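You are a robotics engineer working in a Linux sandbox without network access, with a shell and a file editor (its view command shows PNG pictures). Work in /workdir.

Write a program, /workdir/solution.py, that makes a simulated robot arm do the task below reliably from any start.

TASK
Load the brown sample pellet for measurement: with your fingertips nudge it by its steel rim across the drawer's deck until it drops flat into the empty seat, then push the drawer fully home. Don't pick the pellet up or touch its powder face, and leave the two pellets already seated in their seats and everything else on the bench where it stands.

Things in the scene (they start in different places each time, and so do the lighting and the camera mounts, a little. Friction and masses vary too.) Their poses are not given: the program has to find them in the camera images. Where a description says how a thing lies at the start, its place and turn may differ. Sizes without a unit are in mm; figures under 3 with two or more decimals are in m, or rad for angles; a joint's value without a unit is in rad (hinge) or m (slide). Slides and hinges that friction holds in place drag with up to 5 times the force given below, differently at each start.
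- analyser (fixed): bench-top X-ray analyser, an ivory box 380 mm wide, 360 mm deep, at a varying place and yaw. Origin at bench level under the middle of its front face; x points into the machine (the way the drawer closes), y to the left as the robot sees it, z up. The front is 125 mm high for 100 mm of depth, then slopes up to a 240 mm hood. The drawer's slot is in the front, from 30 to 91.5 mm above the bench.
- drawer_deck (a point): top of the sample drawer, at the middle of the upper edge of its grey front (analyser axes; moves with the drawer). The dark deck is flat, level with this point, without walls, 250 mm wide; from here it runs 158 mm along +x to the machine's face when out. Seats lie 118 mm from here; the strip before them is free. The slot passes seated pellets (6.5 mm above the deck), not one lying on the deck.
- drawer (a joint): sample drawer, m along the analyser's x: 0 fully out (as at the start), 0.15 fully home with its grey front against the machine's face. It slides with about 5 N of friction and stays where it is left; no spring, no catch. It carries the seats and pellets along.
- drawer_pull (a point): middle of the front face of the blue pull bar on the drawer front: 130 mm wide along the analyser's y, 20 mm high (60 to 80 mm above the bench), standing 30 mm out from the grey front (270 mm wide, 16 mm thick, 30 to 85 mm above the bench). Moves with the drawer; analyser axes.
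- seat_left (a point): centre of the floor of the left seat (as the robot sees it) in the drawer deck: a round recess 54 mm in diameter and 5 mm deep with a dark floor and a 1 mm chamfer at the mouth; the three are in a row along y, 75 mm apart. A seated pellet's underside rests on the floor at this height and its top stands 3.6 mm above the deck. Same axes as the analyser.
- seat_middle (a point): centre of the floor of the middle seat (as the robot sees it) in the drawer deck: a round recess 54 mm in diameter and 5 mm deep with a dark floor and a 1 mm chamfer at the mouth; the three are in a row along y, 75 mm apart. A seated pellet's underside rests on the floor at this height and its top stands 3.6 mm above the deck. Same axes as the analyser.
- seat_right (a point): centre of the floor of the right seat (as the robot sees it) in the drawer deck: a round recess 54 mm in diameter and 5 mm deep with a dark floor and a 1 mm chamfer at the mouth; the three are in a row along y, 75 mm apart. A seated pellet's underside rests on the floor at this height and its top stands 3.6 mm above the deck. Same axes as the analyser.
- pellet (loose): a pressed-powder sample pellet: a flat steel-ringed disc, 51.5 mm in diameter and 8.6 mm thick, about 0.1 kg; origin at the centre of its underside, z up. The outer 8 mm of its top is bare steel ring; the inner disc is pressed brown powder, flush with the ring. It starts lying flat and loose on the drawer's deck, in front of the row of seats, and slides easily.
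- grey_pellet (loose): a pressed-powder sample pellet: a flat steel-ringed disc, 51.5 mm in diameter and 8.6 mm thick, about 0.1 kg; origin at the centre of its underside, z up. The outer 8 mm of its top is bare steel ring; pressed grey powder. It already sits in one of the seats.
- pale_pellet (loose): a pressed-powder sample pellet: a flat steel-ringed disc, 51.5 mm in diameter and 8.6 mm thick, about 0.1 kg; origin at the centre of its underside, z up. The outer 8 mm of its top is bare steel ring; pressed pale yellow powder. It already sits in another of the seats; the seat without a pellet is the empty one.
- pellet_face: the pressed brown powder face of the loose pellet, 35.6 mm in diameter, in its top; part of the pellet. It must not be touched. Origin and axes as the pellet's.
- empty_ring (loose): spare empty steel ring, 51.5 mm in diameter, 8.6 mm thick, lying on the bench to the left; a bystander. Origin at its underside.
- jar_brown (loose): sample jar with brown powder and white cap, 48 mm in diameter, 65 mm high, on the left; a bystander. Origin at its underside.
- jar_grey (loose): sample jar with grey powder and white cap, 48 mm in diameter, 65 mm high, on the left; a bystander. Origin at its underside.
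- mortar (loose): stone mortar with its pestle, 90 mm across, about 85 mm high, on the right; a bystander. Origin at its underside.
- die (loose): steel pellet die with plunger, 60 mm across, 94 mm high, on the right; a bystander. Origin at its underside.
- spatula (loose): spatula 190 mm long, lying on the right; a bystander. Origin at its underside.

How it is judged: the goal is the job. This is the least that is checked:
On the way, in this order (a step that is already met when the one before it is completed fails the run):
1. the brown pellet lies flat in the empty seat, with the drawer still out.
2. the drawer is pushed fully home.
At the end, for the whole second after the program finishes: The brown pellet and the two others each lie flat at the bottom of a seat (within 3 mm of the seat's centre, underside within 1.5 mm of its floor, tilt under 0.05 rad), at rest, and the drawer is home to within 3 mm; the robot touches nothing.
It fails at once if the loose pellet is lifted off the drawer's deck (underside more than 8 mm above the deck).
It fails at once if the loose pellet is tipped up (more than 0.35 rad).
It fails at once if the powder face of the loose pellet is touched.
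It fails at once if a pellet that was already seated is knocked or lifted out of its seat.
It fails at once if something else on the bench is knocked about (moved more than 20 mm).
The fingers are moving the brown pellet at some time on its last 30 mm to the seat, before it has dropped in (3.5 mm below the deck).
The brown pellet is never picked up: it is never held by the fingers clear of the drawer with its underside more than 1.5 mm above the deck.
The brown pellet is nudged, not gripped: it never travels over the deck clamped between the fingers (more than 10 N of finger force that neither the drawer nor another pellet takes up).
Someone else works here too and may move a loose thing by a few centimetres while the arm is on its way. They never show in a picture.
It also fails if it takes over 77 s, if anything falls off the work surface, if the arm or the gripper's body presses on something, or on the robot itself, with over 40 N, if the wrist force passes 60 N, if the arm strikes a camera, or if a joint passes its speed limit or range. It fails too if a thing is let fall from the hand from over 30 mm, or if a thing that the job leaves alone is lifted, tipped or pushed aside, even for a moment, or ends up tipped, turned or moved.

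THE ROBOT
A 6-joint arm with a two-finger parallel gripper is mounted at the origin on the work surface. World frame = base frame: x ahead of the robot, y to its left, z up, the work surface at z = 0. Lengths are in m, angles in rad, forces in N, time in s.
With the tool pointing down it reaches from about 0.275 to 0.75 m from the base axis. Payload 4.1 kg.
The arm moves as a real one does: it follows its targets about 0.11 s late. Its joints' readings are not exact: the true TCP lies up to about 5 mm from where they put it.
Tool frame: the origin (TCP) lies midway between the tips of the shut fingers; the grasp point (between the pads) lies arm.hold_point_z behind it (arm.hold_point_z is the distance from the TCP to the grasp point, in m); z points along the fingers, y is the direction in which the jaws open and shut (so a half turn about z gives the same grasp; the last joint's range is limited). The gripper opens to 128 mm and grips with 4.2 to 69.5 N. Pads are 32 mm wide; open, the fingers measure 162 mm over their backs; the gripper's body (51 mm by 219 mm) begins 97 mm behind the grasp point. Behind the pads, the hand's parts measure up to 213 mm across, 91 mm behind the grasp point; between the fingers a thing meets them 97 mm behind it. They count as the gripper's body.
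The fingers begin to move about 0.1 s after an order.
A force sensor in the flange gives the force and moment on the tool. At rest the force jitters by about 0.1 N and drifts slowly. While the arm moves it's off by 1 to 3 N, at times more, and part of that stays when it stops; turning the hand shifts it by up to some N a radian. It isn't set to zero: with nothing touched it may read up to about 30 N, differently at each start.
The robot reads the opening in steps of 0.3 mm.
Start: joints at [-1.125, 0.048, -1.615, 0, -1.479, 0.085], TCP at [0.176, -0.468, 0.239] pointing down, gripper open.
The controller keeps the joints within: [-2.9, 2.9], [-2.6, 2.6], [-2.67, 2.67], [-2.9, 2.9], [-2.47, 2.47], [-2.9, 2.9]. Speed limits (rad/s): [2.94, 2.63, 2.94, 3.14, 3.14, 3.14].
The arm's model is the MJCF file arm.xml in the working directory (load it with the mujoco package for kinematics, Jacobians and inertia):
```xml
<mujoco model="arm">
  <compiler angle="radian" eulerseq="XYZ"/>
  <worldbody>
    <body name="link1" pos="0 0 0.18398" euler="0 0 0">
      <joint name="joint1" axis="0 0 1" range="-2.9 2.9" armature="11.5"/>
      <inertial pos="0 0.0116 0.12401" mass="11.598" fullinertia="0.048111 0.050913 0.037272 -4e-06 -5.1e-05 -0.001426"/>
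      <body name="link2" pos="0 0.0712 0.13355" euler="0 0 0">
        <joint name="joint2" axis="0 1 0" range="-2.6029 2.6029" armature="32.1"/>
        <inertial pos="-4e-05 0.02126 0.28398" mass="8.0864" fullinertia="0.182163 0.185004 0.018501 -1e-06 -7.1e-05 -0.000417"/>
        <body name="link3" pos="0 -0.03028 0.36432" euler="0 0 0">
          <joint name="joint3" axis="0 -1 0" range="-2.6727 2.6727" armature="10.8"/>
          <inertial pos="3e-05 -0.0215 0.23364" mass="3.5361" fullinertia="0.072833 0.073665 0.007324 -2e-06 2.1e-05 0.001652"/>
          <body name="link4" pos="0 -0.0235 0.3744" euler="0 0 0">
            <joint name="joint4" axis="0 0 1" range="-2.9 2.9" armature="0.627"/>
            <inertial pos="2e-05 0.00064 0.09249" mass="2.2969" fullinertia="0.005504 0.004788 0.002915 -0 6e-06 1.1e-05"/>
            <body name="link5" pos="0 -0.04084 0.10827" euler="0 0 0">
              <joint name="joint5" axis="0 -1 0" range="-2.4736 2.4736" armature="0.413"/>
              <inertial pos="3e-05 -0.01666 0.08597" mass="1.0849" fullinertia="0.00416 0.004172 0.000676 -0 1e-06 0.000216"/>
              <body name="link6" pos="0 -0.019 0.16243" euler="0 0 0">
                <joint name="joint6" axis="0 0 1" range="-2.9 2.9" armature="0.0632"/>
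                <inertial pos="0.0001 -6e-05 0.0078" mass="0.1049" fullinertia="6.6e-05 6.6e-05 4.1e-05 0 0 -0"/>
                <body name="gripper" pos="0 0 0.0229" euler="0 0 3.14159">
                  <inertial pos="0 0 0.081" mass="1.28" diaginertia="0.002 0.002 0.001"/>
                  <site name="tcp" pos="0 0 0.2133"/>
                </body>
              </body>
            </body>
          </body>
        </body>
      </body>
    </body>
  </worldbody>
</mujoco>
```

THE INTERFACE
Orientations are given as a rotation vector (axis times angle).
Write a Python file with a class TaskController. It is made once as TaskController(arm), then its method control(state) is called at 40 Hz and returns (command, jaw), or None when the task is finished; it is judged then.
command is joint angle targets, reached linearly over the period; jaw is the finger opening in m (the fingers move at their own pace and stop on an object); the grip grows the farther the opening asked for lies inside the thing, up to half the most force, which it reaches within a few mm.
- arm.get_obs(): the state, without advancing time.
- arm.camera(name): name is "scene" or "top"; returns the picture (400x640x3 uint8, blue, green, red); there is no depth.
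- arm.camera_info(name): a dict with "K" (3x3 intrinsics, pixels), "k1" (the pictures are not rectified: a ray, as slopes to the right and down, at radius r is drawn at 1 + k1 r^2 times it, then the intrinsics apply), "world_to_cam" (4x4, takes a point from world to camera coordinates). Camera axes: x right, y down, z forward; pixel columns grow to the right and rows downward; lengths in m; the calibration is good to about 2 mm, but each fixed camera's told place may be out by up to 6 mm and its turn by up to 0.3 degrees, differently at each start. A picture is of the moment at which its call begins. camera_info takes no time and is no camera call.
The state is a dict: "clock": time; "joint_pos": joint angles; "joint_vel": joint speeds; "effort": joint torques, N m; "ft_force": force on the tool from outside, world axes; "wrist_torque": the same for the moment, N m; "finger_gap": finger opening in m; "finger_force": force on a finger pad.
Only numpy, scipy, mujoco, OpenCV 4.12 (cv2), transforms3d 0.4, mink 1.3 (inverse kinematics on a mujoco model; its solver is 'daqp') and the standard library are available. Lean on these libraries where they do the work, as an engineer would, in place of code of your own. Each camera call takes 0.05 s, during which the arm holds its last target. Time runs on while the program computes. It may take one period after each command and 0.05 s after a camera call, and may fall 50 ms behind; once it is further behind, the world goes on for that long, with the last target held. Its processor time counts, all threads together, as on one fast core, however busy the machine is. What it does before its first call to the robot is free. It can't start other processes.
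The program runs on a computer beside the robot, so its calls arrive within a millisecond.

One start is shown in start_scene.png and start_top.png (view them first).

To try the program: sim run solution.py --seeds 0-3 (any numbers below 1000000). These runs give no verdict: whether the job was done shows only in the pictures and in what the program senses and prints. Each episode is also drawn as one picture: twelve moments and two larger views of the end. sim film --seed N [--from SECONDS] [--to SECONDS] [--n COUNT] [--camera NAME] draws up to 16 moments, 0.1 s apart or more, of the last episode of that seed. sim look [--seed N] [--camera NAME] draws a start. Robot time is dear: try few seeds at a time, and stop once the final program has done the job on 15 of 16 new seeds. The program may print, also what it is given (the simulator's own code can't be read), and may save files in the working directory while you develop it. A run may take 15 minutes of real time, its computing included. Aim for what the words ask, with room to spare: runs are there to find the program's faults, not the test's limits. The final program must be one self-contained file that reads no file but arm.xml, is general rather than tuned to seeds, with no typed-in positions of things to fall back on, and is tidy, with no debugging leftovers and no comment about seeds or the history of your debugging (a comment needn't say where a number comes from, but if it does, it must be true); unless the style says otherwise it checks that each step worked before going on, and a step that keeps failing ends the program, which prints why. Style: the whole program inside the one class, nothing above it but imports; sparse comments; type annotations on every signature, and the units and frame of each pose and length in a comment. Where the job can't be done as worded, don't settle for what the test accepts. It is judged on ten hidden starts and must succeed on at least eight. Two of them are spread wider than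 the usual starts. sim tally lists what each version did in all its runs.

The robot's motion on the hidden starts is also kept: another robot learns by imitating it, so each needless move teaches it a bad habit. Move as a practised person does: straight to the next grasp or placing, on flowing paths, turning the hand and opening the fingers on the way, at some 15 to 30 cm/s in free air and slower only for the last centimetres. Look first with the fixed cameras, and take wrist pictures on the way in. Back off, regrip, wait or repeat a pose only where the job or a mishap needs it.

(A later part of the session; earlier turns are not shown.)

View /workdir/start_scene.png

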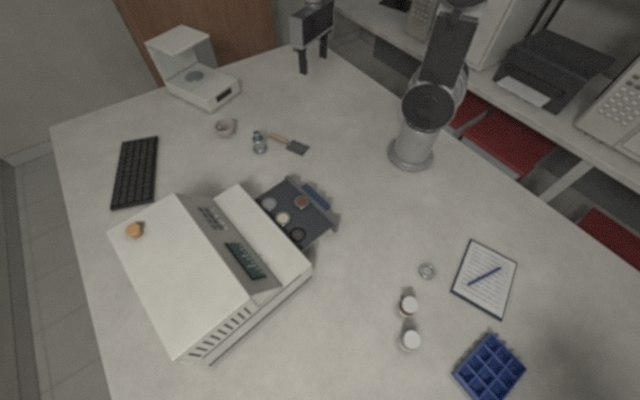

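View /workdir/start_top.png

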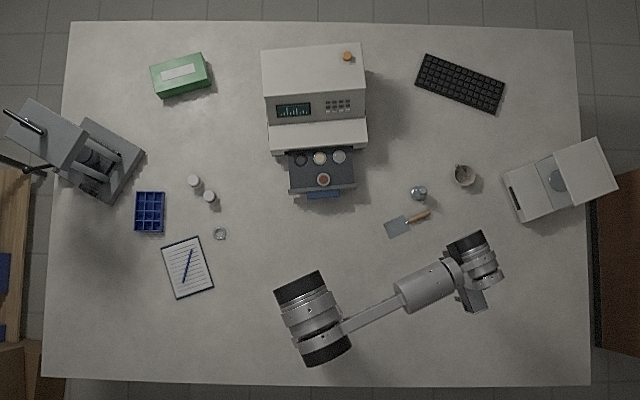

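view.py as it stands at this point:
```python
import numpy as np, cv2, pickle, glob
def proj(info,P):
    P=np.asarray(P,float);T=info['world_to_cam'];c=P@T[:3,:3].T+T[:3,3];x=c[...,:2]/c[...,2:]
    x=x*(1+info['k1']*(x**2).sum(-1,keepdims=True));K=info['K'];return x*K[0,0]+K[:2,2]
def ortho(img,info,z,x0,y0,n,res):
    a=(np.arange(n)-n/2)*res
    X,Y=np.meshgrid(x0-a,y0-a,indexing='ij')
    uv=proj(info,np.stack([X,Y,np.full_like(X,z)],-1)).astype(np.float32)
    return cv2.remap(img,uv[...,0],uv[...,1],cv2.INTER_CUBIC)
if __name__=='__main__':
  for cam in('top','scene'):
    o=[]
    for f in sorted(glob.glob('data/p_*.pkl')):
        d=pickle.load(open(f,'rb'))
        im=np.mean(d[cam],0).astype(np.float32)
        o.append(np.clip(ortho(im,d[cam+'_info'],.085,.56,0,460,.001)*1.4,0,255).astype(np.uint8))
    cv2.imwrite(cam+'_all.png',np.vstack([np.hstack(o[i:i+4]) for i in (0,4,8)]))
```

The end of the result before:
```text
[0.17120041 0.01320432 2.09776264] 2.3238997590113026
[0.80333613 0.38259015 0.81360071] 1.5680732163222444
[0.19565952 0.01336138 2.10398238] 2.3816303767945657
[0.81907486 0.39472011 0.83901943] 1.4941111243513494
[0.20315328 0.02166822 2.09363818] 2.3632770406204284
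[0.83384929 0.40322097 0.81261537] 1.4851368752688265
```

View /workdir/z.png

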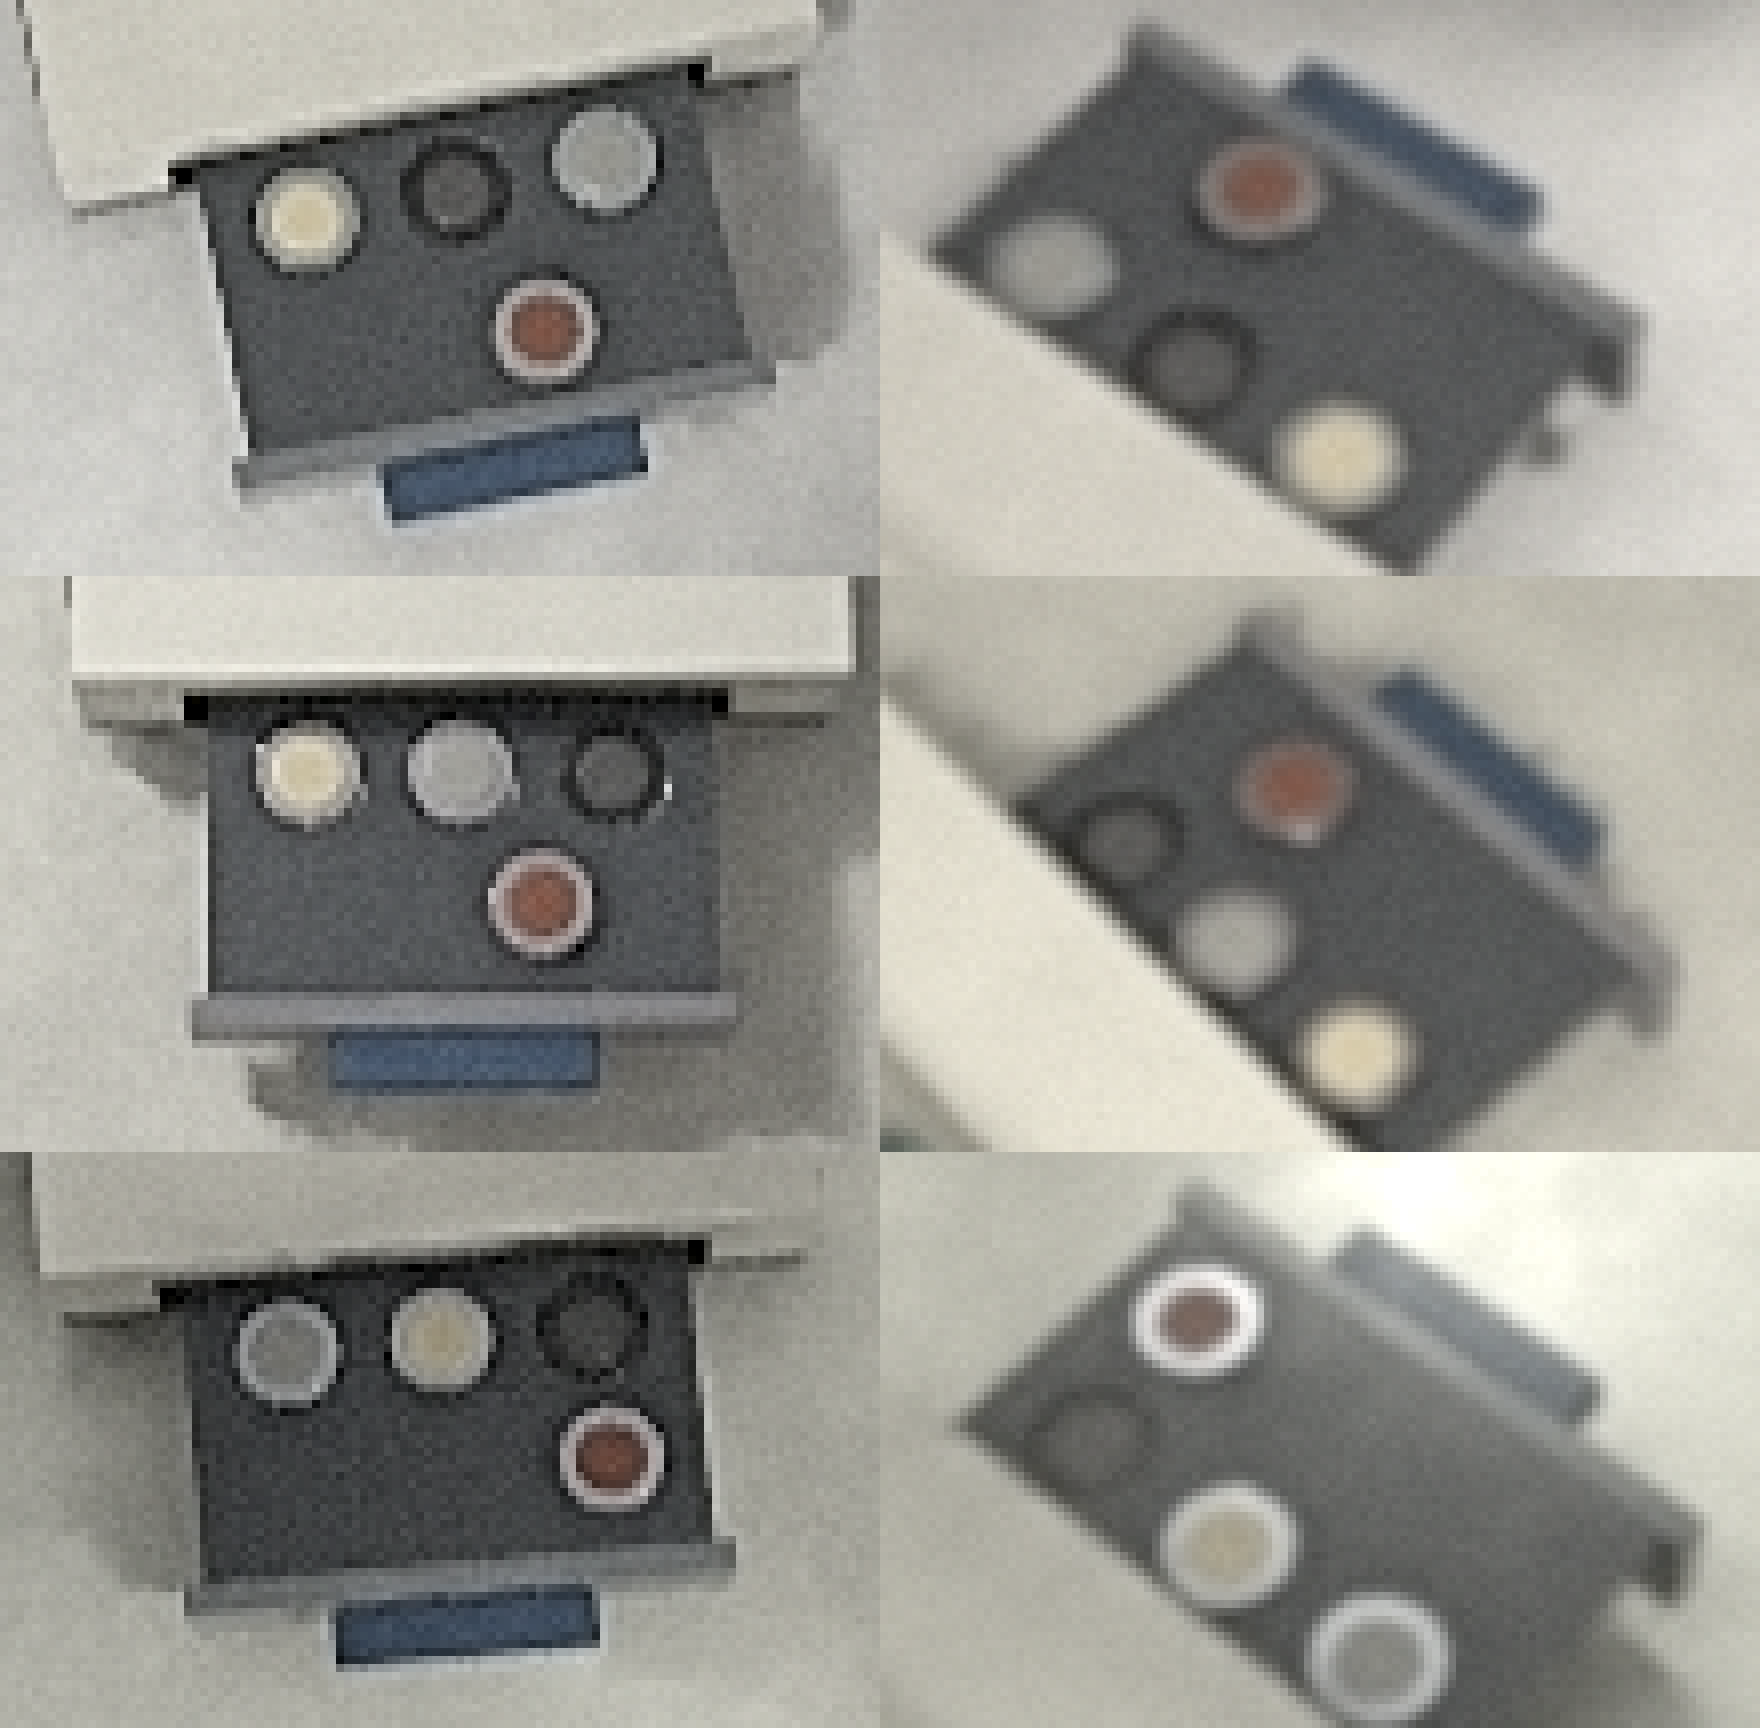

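```bash
cd /workdir; cat > per.py <<'E'
import numpy as np, cv2, pickle, glob, time
from scipy.optimize import least_squares
from scipy.special import ndtr
from view import proj
cv2.setNumThreads(1)
Z=.085
def rot(a): return np.array([[np.cos(a),-np.sin(a)],[np.sin(a),np.cos(a)]])
def plane(info,uv,z):
    K=info['K'];d=(uv-K[:2,2])/K[0,0];x=d
    for _ in range(4): x=d/(1+info['k1']*(x**2).sum(-1,keepdims=True))
    T=info['world_to_cam'];c=-T[:3,:3].T@T[:3,3]
    r=np.concatenate([x,np.ones_like(x[...,:1])],-1)@T[:3,:3]
    return c[:2]+r[...,:2]*(z-c[2])/r[...,2:]
def rect(img,info,P,z):
    uv=proj(info,np.concatenate([P,np.full_like(P[...,:1],z)],-1)).astype(np.float32)
    return cv2.remap(img,uv[...,0],uv[...,1],cv2.INTER_LINEAR,borderMode=cv2.BORDER_REPLICATE)
def grid(xs,ys): return np.stack(np.meshgrid(xs,ys,indexing='ij'),-1)
def coarse(img,info):
    G=grid(np.arange(.15,1.0,.005),np.arange(-.55,.55,.005));o=rect(img,info,G,Z)
    f=np.dstack([o.mean(2),3*(o[...,0]-o[...,2])]).astype(np.float32)
    L=grid(*[np.arange(-30,31)*.005]*2);best=(-1,)
    for a in np.arange(-.8,.81,.05):
        p=L@rot(a);x=p[...,0]+.06;y=abs(p[...,1])
        t=np.zeros(x.shape+(2,),np.float32);t[...,0]=1
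        t[(x>-.008)&(x<.158)&(y<.125)]=(0,0);t[(x>-.038)&(x<=-.008)&(y<.065)]=(0,1.2)
        m=cv2.matchTemplate(f,t,cv2.TM_CCOEFF_NORMED);i,j=np.unravel_index(m.argmax(),m.shape)
        if m[i,j]>best[0]: best=(m[i,j],G[i+30,j+30]-rot(a)@[.06,0],a)
    return best
def disc(img,info,c,z,h,face=None,R=.02575):
    T=info['world_to_cam'];eye=-T[:3,:3].T@T[:3,3]
    for it in range(2):
        u=np.round(proj(info,[*c,z]));uv=grid(u[0]+np.arange(-14,15),u[1]+np.arange(-14,15)).reshape(-1,2)
        P=plane(info,uv,z);k=np.linalg.norm(P-c,axis=1)<.034
        if face is not None:
            q=P+(eye[:2]-P)*(.125-z)/(eye[2]-z);k&=(q-face[0])@face[1]<-.005
        uv=uv[k];P=P[k];I=img[uv[:,1].astype(int),uv[:,0].astype(int)]
        low=(eye[:2]-c)*h/(eye[2]-z)
        def res(x):
            d=P-x[:2]*1e-3;r=np.hypot(*d.T);r2=np.hypot(*(d-low).T);s=x[2]*1e-3
            top=ndtr((R-r)/s)
            A=np.column_stack([np.ones(len(r)),top,ndtr((.0178-r)/s),ndtr((R-np.minimum(r,r2))/s)-top,ndtr((R-r)/(2*s))])
            return (A@np.linalg.solve(A.T@A+1e-2*np.eye(5),A.T@I)-I).ravel()
        s=least_squares(res,[*(c*1e3),2.5],loss='soft_l1',f_scale=4,xtol=1e-4,ftol=1e-3,max_nfev=12);c=s.x[:2]*1e-3
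    return c,s.x[2],np.sqrt((s.fun**2).mean())
def red(img,info,c,half=.03):
    G=c+grid(*[np.arange(-half,half,.001)]*2);o=rect(img,info,G,Z+.0086);r=o[...,2]-o[...,1]
    b=cv2.blur(r,(21,21));i=np.unravel_index(b.argmax(),b.shape);c=G[i]
    w=np.clip((r/b[i]-.3)/.4,0,1)*(np.linalg.norm(G-c,axis=2)<.028)
    return (G*w[...,None]).sum((0,1))/w.sum(),b[i],np.sqrt(w.sum()/np.pi)
if __name__=='__main__':
  np.set_printoptions(precision=1,suppress=True,linewidth=200)
  for f in sorted(glob.glob('data/p_*.pkl')):
    d=pickle.load(open(f,'rb'));t=time.time()
    s,o,a=coarse(d['top'][0].astype(np.float32),d['top_info']);R=rot(a);print('%.2f'%s,o*1e3,'%.2f'%a,'%.3f'%(time.time()-t))
    off=0
    for cam in('top','scene'):
      info=d[cam+'_info'];out=[]
      for im in d[cam]:
        im=im.astype(np.float32)
        p,b,rr=red(im,info,o+R@[.05,0],.13);p,b,rr=red(im,info,p)
        if cam=='top':p0=p
        off=p-p0
        S=[o+off+R@[.118,y] for y in(.075,0,-.075)]
        L=[rect(im,info,s+grid(*[np.arange(-.01,.011,.002)]*2),Z).mean() for s in S];e=np.argmin(L)
        face=(o+off+R@[.158,0],R[:,0])
        F=[disc(im,info,s,Z+(.0036 if i!=e else -.005),.0036 if i!=e else -.005,face) for i,s in enumerate(S)]+[disc(im,info,p,Z+.0086,.0086)]
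        out.append([x[0] for x in F]+[p])
      out=np.array(out)*1e3;m=out.mean(0);i,j=[k for k in range(3) if k!=e]
      v=(m[i]-m[j]);n=np.linalg.norm(v);v/=n;a2=np.arctan2(-v[0],v[1]);ys=np.array([75,0,-75]);o2=(m[i]+m[j])/2-rot(a2)@[118,(ys[i]+ys[j])/2]
      print('  ',cam[:3],e,o2,'%.4f'%a2,((m-o2)@rot(a2)).ravel(),'sd %.2f'%out.std(0).max(),np.array([x[1:] for x in F]).ravel(),'%.0f %.1f'%(b,rr))
E
OMP_NUM_THREADS=1 python per.py
```

```text
0.78 [466.2 -26.9] 0.20 0.095
   top 1 [464.9 -25.1] 0.1823 [118.   74.8 117.6   0.5 118.  -74.8  39.3 -27.7  39.3 -27.6] sd 0.19 [1.7 8.5 1.8 6.7 2.5 8.9 2.4 8.5] 24 16.9
   sce 1 [472.8 -33.9] 0.1785 [118.   73.9 117.7  -0.7 118.  -73.9  40.6 -27.6  40.1 -28.7] sd 0.20 [4.  3.1 4.  3.  3.1 3.9 4.1 6.2] 21 17.7
0.76 [ 461.2 -123.1] -0.20 0.097
   top 2 [ 462. -121.] -0.1965 [118.   75.  118.    0.  117.6 -74.5  38.4   8.4  38.5   8.3] sd 0.11 [2.1 8.7 2.3 9.6 1.7 5.1 2.4 9.3] 27 17.2
   sce 2 [ 451.1 -125.2] -0.1955 [118.   74.4 118.    0.6 118.6 -75.3  38.6   7.9  38.6   7.9] sd 0.20 [4.  4.4 4.5 3.6 3.7 2.8 4.3 5.2] 16 17.9
0.61 [485.1 -48. ] 0.05 0.089
   top 2 [483.1 -47.6] 0.0350 [118.   75.2 118.   -0.2 117.5 -74.6  50.8 -38.4  51.1 -38.3] sd 0.67 [ 1.7 16.1  2.7 13.3  3.4 11.4  2.2  9. ] 27 18.0
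   sce 2 [483.1 -39.3] 0.0379 [118.   74.6 118.    0.4 117.5 -75.8  52.  -38.8  51.4 -38.7] sd 0.22 [3.5 5.4 3.2 4.5 4.1 6.4 4.8 6. ] 24 19.0
0.71 [515.7 -26. ] -0.15 0.090
   top 0 [512.6 -23.8] -0.1646 [118.   75.3 118.    0.  118.  -75.   39.9 -29.5  40.2 -29.4] sd 0.14 [2.5 9.7 1.8 9.4 2.2 8.2 2.4 7.5] 26 17.6
   sce 0 [501.2 -16.4] -0.1642 [119.2  72.9 118.   -0.4 118.  -74.6  41.5 -29.7  42.  -29.9] sd 0.18 [4.4 3.4 4.5 3.7 3.6 3.7 4.4 5. ] 19 17.9
0.79 [460.3  61. ] -0.10 0.089
   top 0 [460.2  61.1] -0.0866 [118.3  75.2 118.   -0.  118.  -75.   48.8  -0.4  49.   -0.2] sd 0.09 [ 1.9  8.2  1.9 10.3  1.8  8.9  2.6  8. ] 25 17.6
   sce 0 [462.3  59.8] -0.0902 [117.2  75.5 118.   -0.1 118.  -74.9  49.1  -0.9  48.8  -0.5] sd 0.15 [3.2 3.  3.7 4.  3.9 4.6 4.1 3.6] 20 18.4
0.78 [541.2 136.9] -0.20 0.090
   top 1 [536.  137.3] -0.1758 [118.   75.1 118.8  -0.3 118.  -75.1  52.7  27.8  52.9  28.3] sd 0.13 [2.6 6.6 2.1 7.  1.9 7.6 2.2 7.9] 20 17.9
   sce 1 [538.3 138.7] -0.1654 [118.   75.4 117.4  -0.2 118.  -75.4  52.8  28.6  52.8  28.1] sd 0.12 [3.2 3.1 2.7 2.5 4.7 2.8 3.4 3. ] 14 18.8
0.80 [505.1 -22. ] -0.05 0.093
   top 0 [503.5 -24.4] -0.0491 [117.6  75.1 118.    0.  118.  -75.   49.8  28.2  49.5  28.2] sd 0.17 [1.6 4.6 2.2 6.1 2.5 6.5 1.6 6.3] 17 18.4
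   sce 0 [507.3 -18.7] -0.0509 [118.4  75.  118.    0.  118.  -75.   50.2  28.6  50.2  28.4] sd 0.18 [4.1 2.7 3.8 2.8 3.9 3.  3.8 3.5] 14 19.3
0.73 [555.3 -41. ] 0.10 0.086
   top 0 [554.9 -39.1] 0.1081 [118.2  75.2 118.    0.  118.  -75.   46.4  24.7  46.4  24.8] sd 0.12 [1.7 8.2 2.3 7.4 2.  7.7 2.5 8.5] 27 17.2
   sce 0 [543.4 -36.8] 0.1191 [119.4  73.9 118.   -0.6 118.  -74.4  48.1  24.3  47.7  24.3] sd 0.16 [3.8 3.4 3.6 5.3 4.1 4.2 3.8 3.5] 22 17.0
0.52 [535.7 199. ] -0.15 0.083
   top 1 [531.7 200.5] -0.1104 [118.   75.4 121.3  -0.8 118.  -75.4  45.1  23.9  45.3  23.8] sd 0.48 [ 2.7 18.   9.  13.3  3.  17.6  2.  13.8] 25 17.0
   sce 1 [525.7 204.2] -0.1109 [118.   75.5 119.9  -1.7 118.  -75.5  47.1  23.8  47.   23.7] sd 0.20 [3.8 6.3 4.9 6.  3.9 6.5 3.4 2.7] 24 17.3
0.78 [505.3  44. ] 0.10 0.083
   top 2 [505.2  42.4] 0.1089 [118.   75.1 118.   -0.1 118.  -75.4  51.3 -78.3  50.8 -78.1] sd 0.37 [2.4 8.3 2.6 8.7 2.8 8.  1.7 8.6] 20 16.9
   sce 2 [508.2  45. ] 0.1048 [118.   75.  118.   -0.  116.7 -77.2  52.2 -78.2  52.6 -78.5] sd 0.17 [3.6 5.7 3.6 5.2 3.6 3.1 4.4 7.3] 11 15.7
0.76 [526.2 -18.1] -0.20 0.088
   top 0 [522.  -17.6] -0.1837 [118.1  74.2 118.    0.1 118.  -75.1  31.2 -83.9  31.  -84.1] sd 0.12 [ 2.8  7.1  2.9  8.9  2.6  8.1  2.  11.6] 25 17.3
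   sce 0 [527.2 -19.2] -0.1770 [119.7  74.4 118.   -0.6 118.  -74.4  31.8 -82.2  32.1 -84.1] sd 0.12 [3.6 3.7 2.7 3.8 3.9 4.1 4.6 8.7] 21 18.1
0.77 [490.7 -56. ] -0.15 0.095
   top 0 [486.9 -56. ] -0.1437 [118.   75.3 118.    0.1 118.  -75.1  31.5 -12.5  31.  -12.4] sd 0.11 [1.8 5.6 1.6 6.8 2.1 6.4 2.7 8.6] 23 17.4
   sce 0 [489.5 -53.4] -0.1427 [117.7  74.1 118.   -0.  118.  -75.   30.5 -12.   31.1 -13.5] sd 1.32 [5.5 3.6 4.4 3.1 4.1 3.6 3.1 5.9] 17 18.1
```

```bash
cd /workdir; sim look --seed 0 --camera foo; cat > exp1.py <<'E'
import numpy as np, cv2, pickle, time, mujoco
from scipy.spatial.transform import Rotation as Ro
class TaskController:
    def __init__(s, arm):
        s.arm=arm; s.m=mujoco.MjModel.from_xml_path('arm.xml'); s.d=mujoco.MjData(s.m)
        s.q=arm.get_obs()['joint_pos'].copy(); s.jaw=.04; s.g=s.run(); s.log=[];s.pics=[]
    def fk(s,q):
        s.d.qpos[:]=q; mujoco.mj_kinematics(s.m,s.d); mujoco.mj_comPos(s.m,s.d)
        return s.d.site_xpos[0].copy(), s.d.site_xmat[0].reshape(3,3).copy()
    def ik(s,p,R):
        q=s.q.copy();J=np.zeros((6,6))
        for _ in range(4):
            a,B=s.fk(q);mujoco.mj_jacSite(s.m,s.d,J[:3],J[3:],0)
            q+=np.linalg.solve(J.T@J+1e-6*np.eye(6),J.T@np.r_[p-a,Ro.from_matrix(R@B.T).as_rotvec()])
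        return q
    def move(s,p,R,T):
        a,B=s.fk(s.q);w=Ro.from_matrix(R@B.T).as_rotvec();n=int(T*40)
        for i in range(1,n+1):
            u=i/n;u=u**3*(10-15*u+6*u*u);s.q=s.ik(a+(np.array(p)-a)*u,Ro.from_rotvec(w*u).as_matrix()@B);yield
        for i in range(12): yield
    def snap(s):
        s.pics.append((s.arm.get_obs(),s.arm.camera('scene'),s.arm.camera('top')))
    def run(s):
        print(s.fk(s.q))
        D=lambda a:Ro.from_euler('z',a).as_matrix()@np.diag([-1,1,-1.])
        yield from s.move([.45,0,.3],D(0),2.5);print(s.q)
        for a in(0,.9,-.67):
            R=Ro.from_euler('y',-1.0).as_matrix()@D(a)
            yield from s.move([.68,.25,.66],R,3);s.snap();print(s.q)
        s.jaw=0
        for i in range(30): yield
        s.snap()
        pickle.dump((s.pics,s.arm.camera_info('scene'),s.log),open('data/e1.pkl','wb'))
    def control(s,st):
        s.log.append((st,s.q.copy()))
        try: next(s.g)
        except StopIteration: return None
        return s.q,s.jaw
E
sim run exp1.py --seeds 0; python -c "
import pickle,cv2,numpy as np
p,i,l=pickle.load(open('data/e1.pkl','rb'))
o=[cv2.resize(x[1],None,fx=1.5,fy=1.5) for x in p]
cv2.imwrite('z.png',cv2.convertScaleAbs(np.vstack([np.hstack(o[:2]),np.hstack(o[2:])]),alpha=1.4))"; ls pics
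```

View /workdir/z.png

```text
seed 0: ran (15.15 s)
  peaks (forces smoothed over 0.04 s; joint_speed as a share of its limit): {'wrist_N': 0.73, 'joint_speed': 0.79}
  printed:
    (array([ 0.17650362, -0.46777267,  0.23850004]), array([[ 3.53020320e-01, -9.35615653e-01,  5.53908177e-05],
           [-9.35615653e-01, -3.53020316e-01,  7.32550478e-05],
           [-4.89844854e-05, -7.76850366e-05, -9.99999996e-01]]))
    [ 9.44068401e-02 -9.43510547e-02 -1.62701601e+00 -1.00799653e-17
     -1.60892770e+00  3.23600215e+00]
    [ 0.69933127 -0.05162599 -1.28414044 -0.64272078 -1.12835042  3.87840231]
    [ 0.69933127 -0.05162599 -1.28414044 -0.64272078 -1.12835042  2.97840231]
    [ 0.69933127 -0.05162599 -1.28414044 -0.64272078 -1.12835042  4.54840231]
seed 0 drawn, picture: /workdir/pics/film_13_0.png
1 run
film_13_0.png
refused: cameras: scene, top
```

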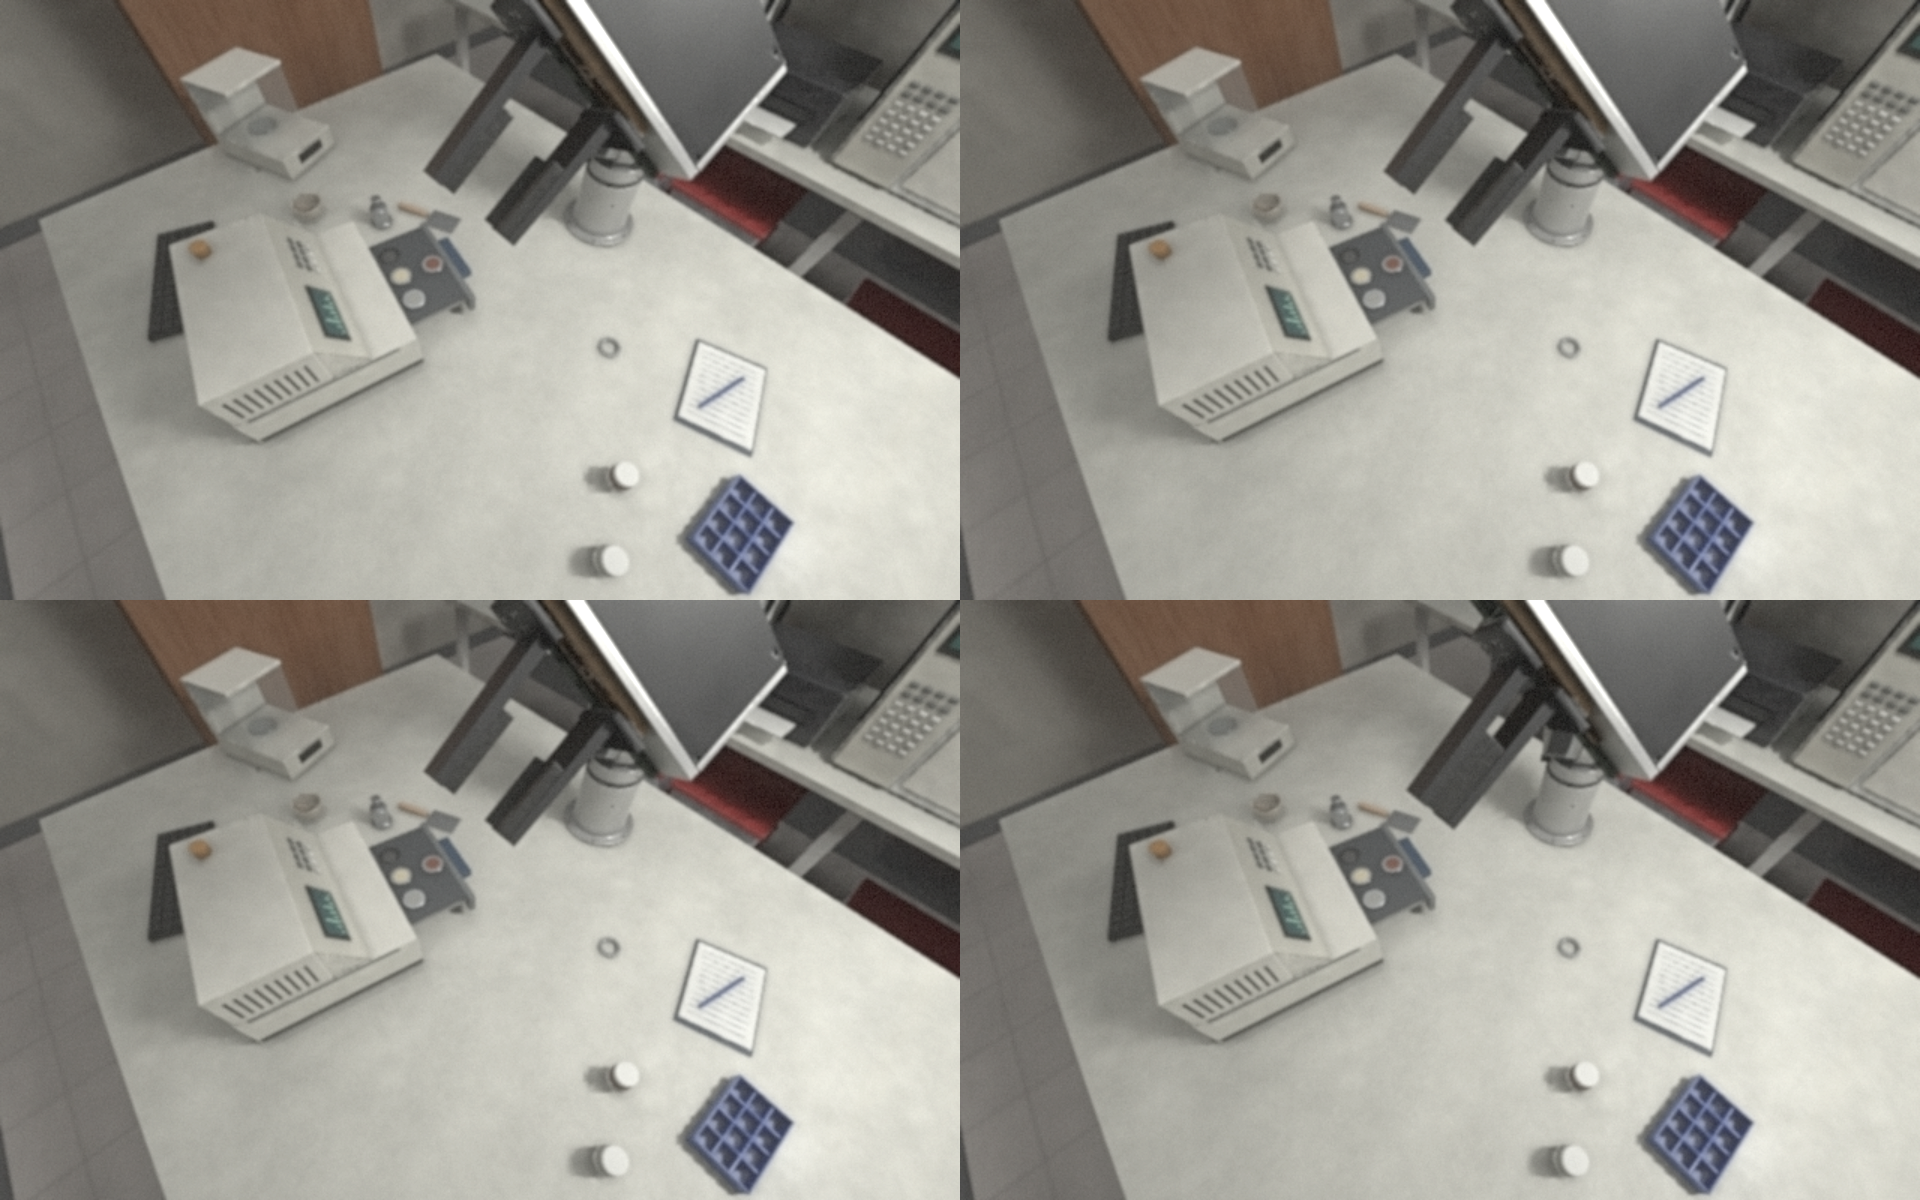

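```bash
cd /workdir; sed -i 's/np.diag(\[-1,1,-1.\])/np.diag([1,-1,-1.])/; s/for a in(0,.9,-.67)/for a in(-.9,-.2,.67)/; s/\[.68,.25,.66\]/[.66,.36,.60]/; s/R,3)/R,2)/' exp1.py; sim run exp1.py --seeds 0 | head -2; cat > v3.py <<'E'
import pickle,cv2,numpy as np,mujoco,itertools
from view import proj
m=mujoco.MjModel.from_xml_path('arm.xml');d=mujoco.MjData(m)
p,info,l=pickle.load(open('data/e1.pkl','rb'));o=[]
for st,im,_ in p:
    d.qpos[:]=st['joint_pos'];mujoco.mj_kinematics(m,d);t=d.site_xpos[0];R=d.site_xmat[0].reshape(3,3);g=st['finger_gap']/2;print(g)
    u=proj(info,t-R[:,2]*.04).astype(int)-[80,70];u=np.maximum(u,0)
    c=cv2.resize(im[u[1]:u[1]+140,u[0]:u[0]+160],None,fx=6,fy=6,interpolation=cv2.INTER_CUBIC);c=(255*(c/255.)**.6).astype(np.uint8)
    for s in(-1,1):
      for P in itertools.product((-.016,.016),(s*g,s*(g+.017)),(0,-.05,-.1)):
        cv2.circle(c,tuple(((proj(info,t+R@P)-u+.5)*6).astype(int)),3,(0,0,255),-1)
    o.append(c)
cv2.imwrite('z.png',np.vstack([np.hstack(o[:2]),np.hstack(o[2:])]))
E
python v3.py
```

View /workdir/z.png

```text
seed 0: ran (12.15 s)
  peaks (forces smoothed over 0.04 s; joint_speed as a share of its limit): {'wrist_N': 1.01, 'joint_speed': 0.58}
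0.019968
0.019968
0.019968
0.000256
```

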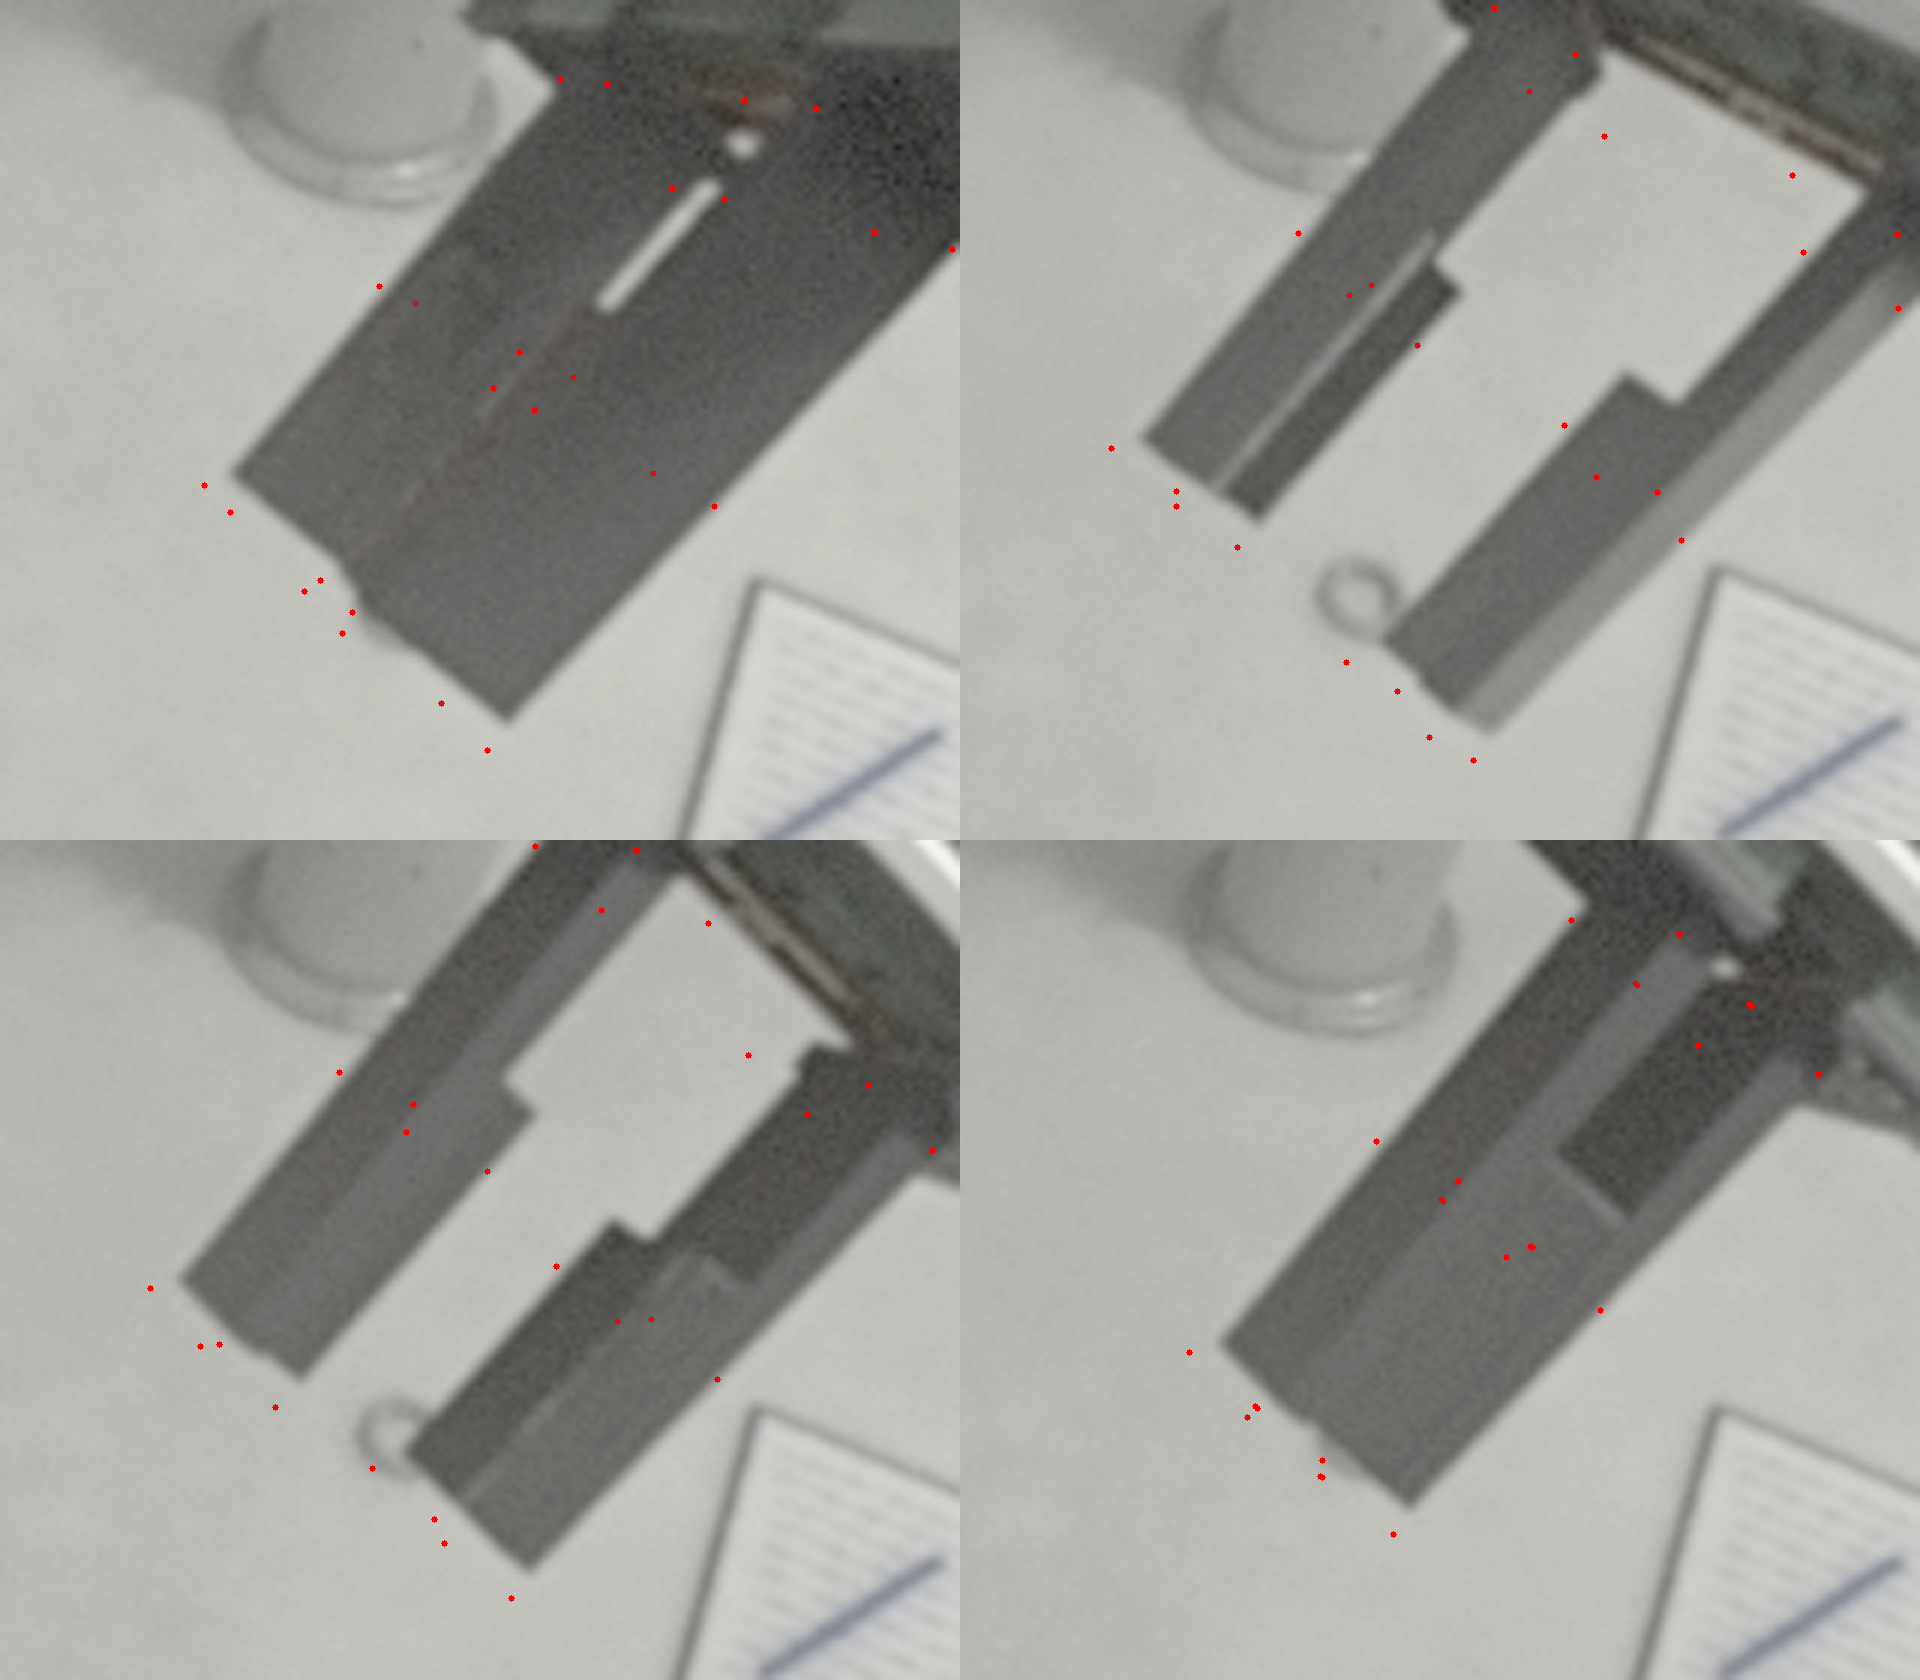

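```bash
cd /workdir; cat > exp2.py <<'E'
import sys; sys.path.insert(0,'/workdir')
E
python - <<'E'
per=open('per.py').read().split("if __name__")[0].replace("from view import proj\n","")
view=open('view.py').read().split("def ortho")[0]
e=open('exp1.py').read()
e=e[:e.index("    def run(s)")]+'''    def run(s):
        A=s.arm;ti,si=A.camera_info('top'),A.camera_info('scene');s.snap();s.jaw=.036
        top,sc=s.pics[0][2].astype(np.float32),s.pics[0][1].astype(np.float32)
        _,o,a=coarse(top,ti);p=red(top,ti,o+rot(a)@[.05,0],.1)[0];p2=red(sc,si,p)[0];print(o,a,p,p2);p=(p+p2)/2
        R=Ro.from_euler('z',a).as_matrix()@np.diag([1,-1,-1.]);f=rot(a)[:,0];g=p-f*.05
        for i,_ in enumerate(s.move([*g,.12],R,3)):
            if i in(60,75,90,125): s.snap()
            yield
        z=.12;F=None
        while z>.078:
            z-=.025*(.04 if z>.097 else .01);s.q=s.ik(np.r_[g,z],R);yield
            if z>.093:F=s.log[-1][0]['ft_force'][2]
            elif s.log[-1][0]['ft_force'][2]-F>4:break
        zt=s.fk(s.log[-1][0]['joint_pos'])[0][2];print(z,zt)
        yield from s.move([*g,zt+.0025],R,.2);s.snap()
        for k in range(1,4):
            yield from s.move([*(g+f*.012*k),zt+.0025],R,.5);s.snap()
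        yield from s.move([*g,.13],R,1)
        pickle.dump((s.pics,si,ti,s.log),open('data/e2_%d.pkl'%(time.time()*1000),'wb'))
'''+e[e.index("    def control"):]
open('exp2.py','w').write(view+per+e)
E
sim run exp2.py --seeds 0-1; cat > v4.py <<'E'
import pickle,cv2,numpy as np,mujoco,glob
from view import proj
import matplotlib; matplotlib.use('Agg'); import matplotlib.pyplot as plt
E
python v4.py
```

```text
seed 0: ran (11.53 s, 0.06 s of it while the program computed)
  peaks (forces smoothed over 0.04 s; joint_speed as a share of its limit): {'wrist_N': 20.31, 'joint_speed': 0.23}
  printed:
    [ 0.46119601 -0.12307984] -0.1999999999999995 [ 0.50137048 -0.12027652] [ 0.4903623  -0.12500363]
    0.08499999999999996 0.08604908786196863
seed 1: ran (11.54 s, 0.07 s of it while the program computed)
  peaks (forces smoothed over 0.04 s; joint_speed as a share of its limit): {'wrist_N': 20.36, 'joint_speed': 0.26}
  printed:
    [ 0.46619601 -0.02692016] 0.20000000000000084 [ 0.50857858 -0.04519363] [ 0.51746602 -0.05503199]
    0.08499999999999996 0.08606574239513423
seed 0 drawn, picture: /workdir/pics/film_16_0.png
seed 1 drawn, picture: /workdir/pics/film_16_1.png
2 run
Traceback (most recent call last):
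  File "/workdir/v4.py", line 3, in <module>
    import matplotlib; matplotlib.use('Agg'); import matplotlib.pyplot as plt
    ^^^^^^^^^^^^^^^^^
ModuleNotFoundError: No module named 'matplotlib'
```

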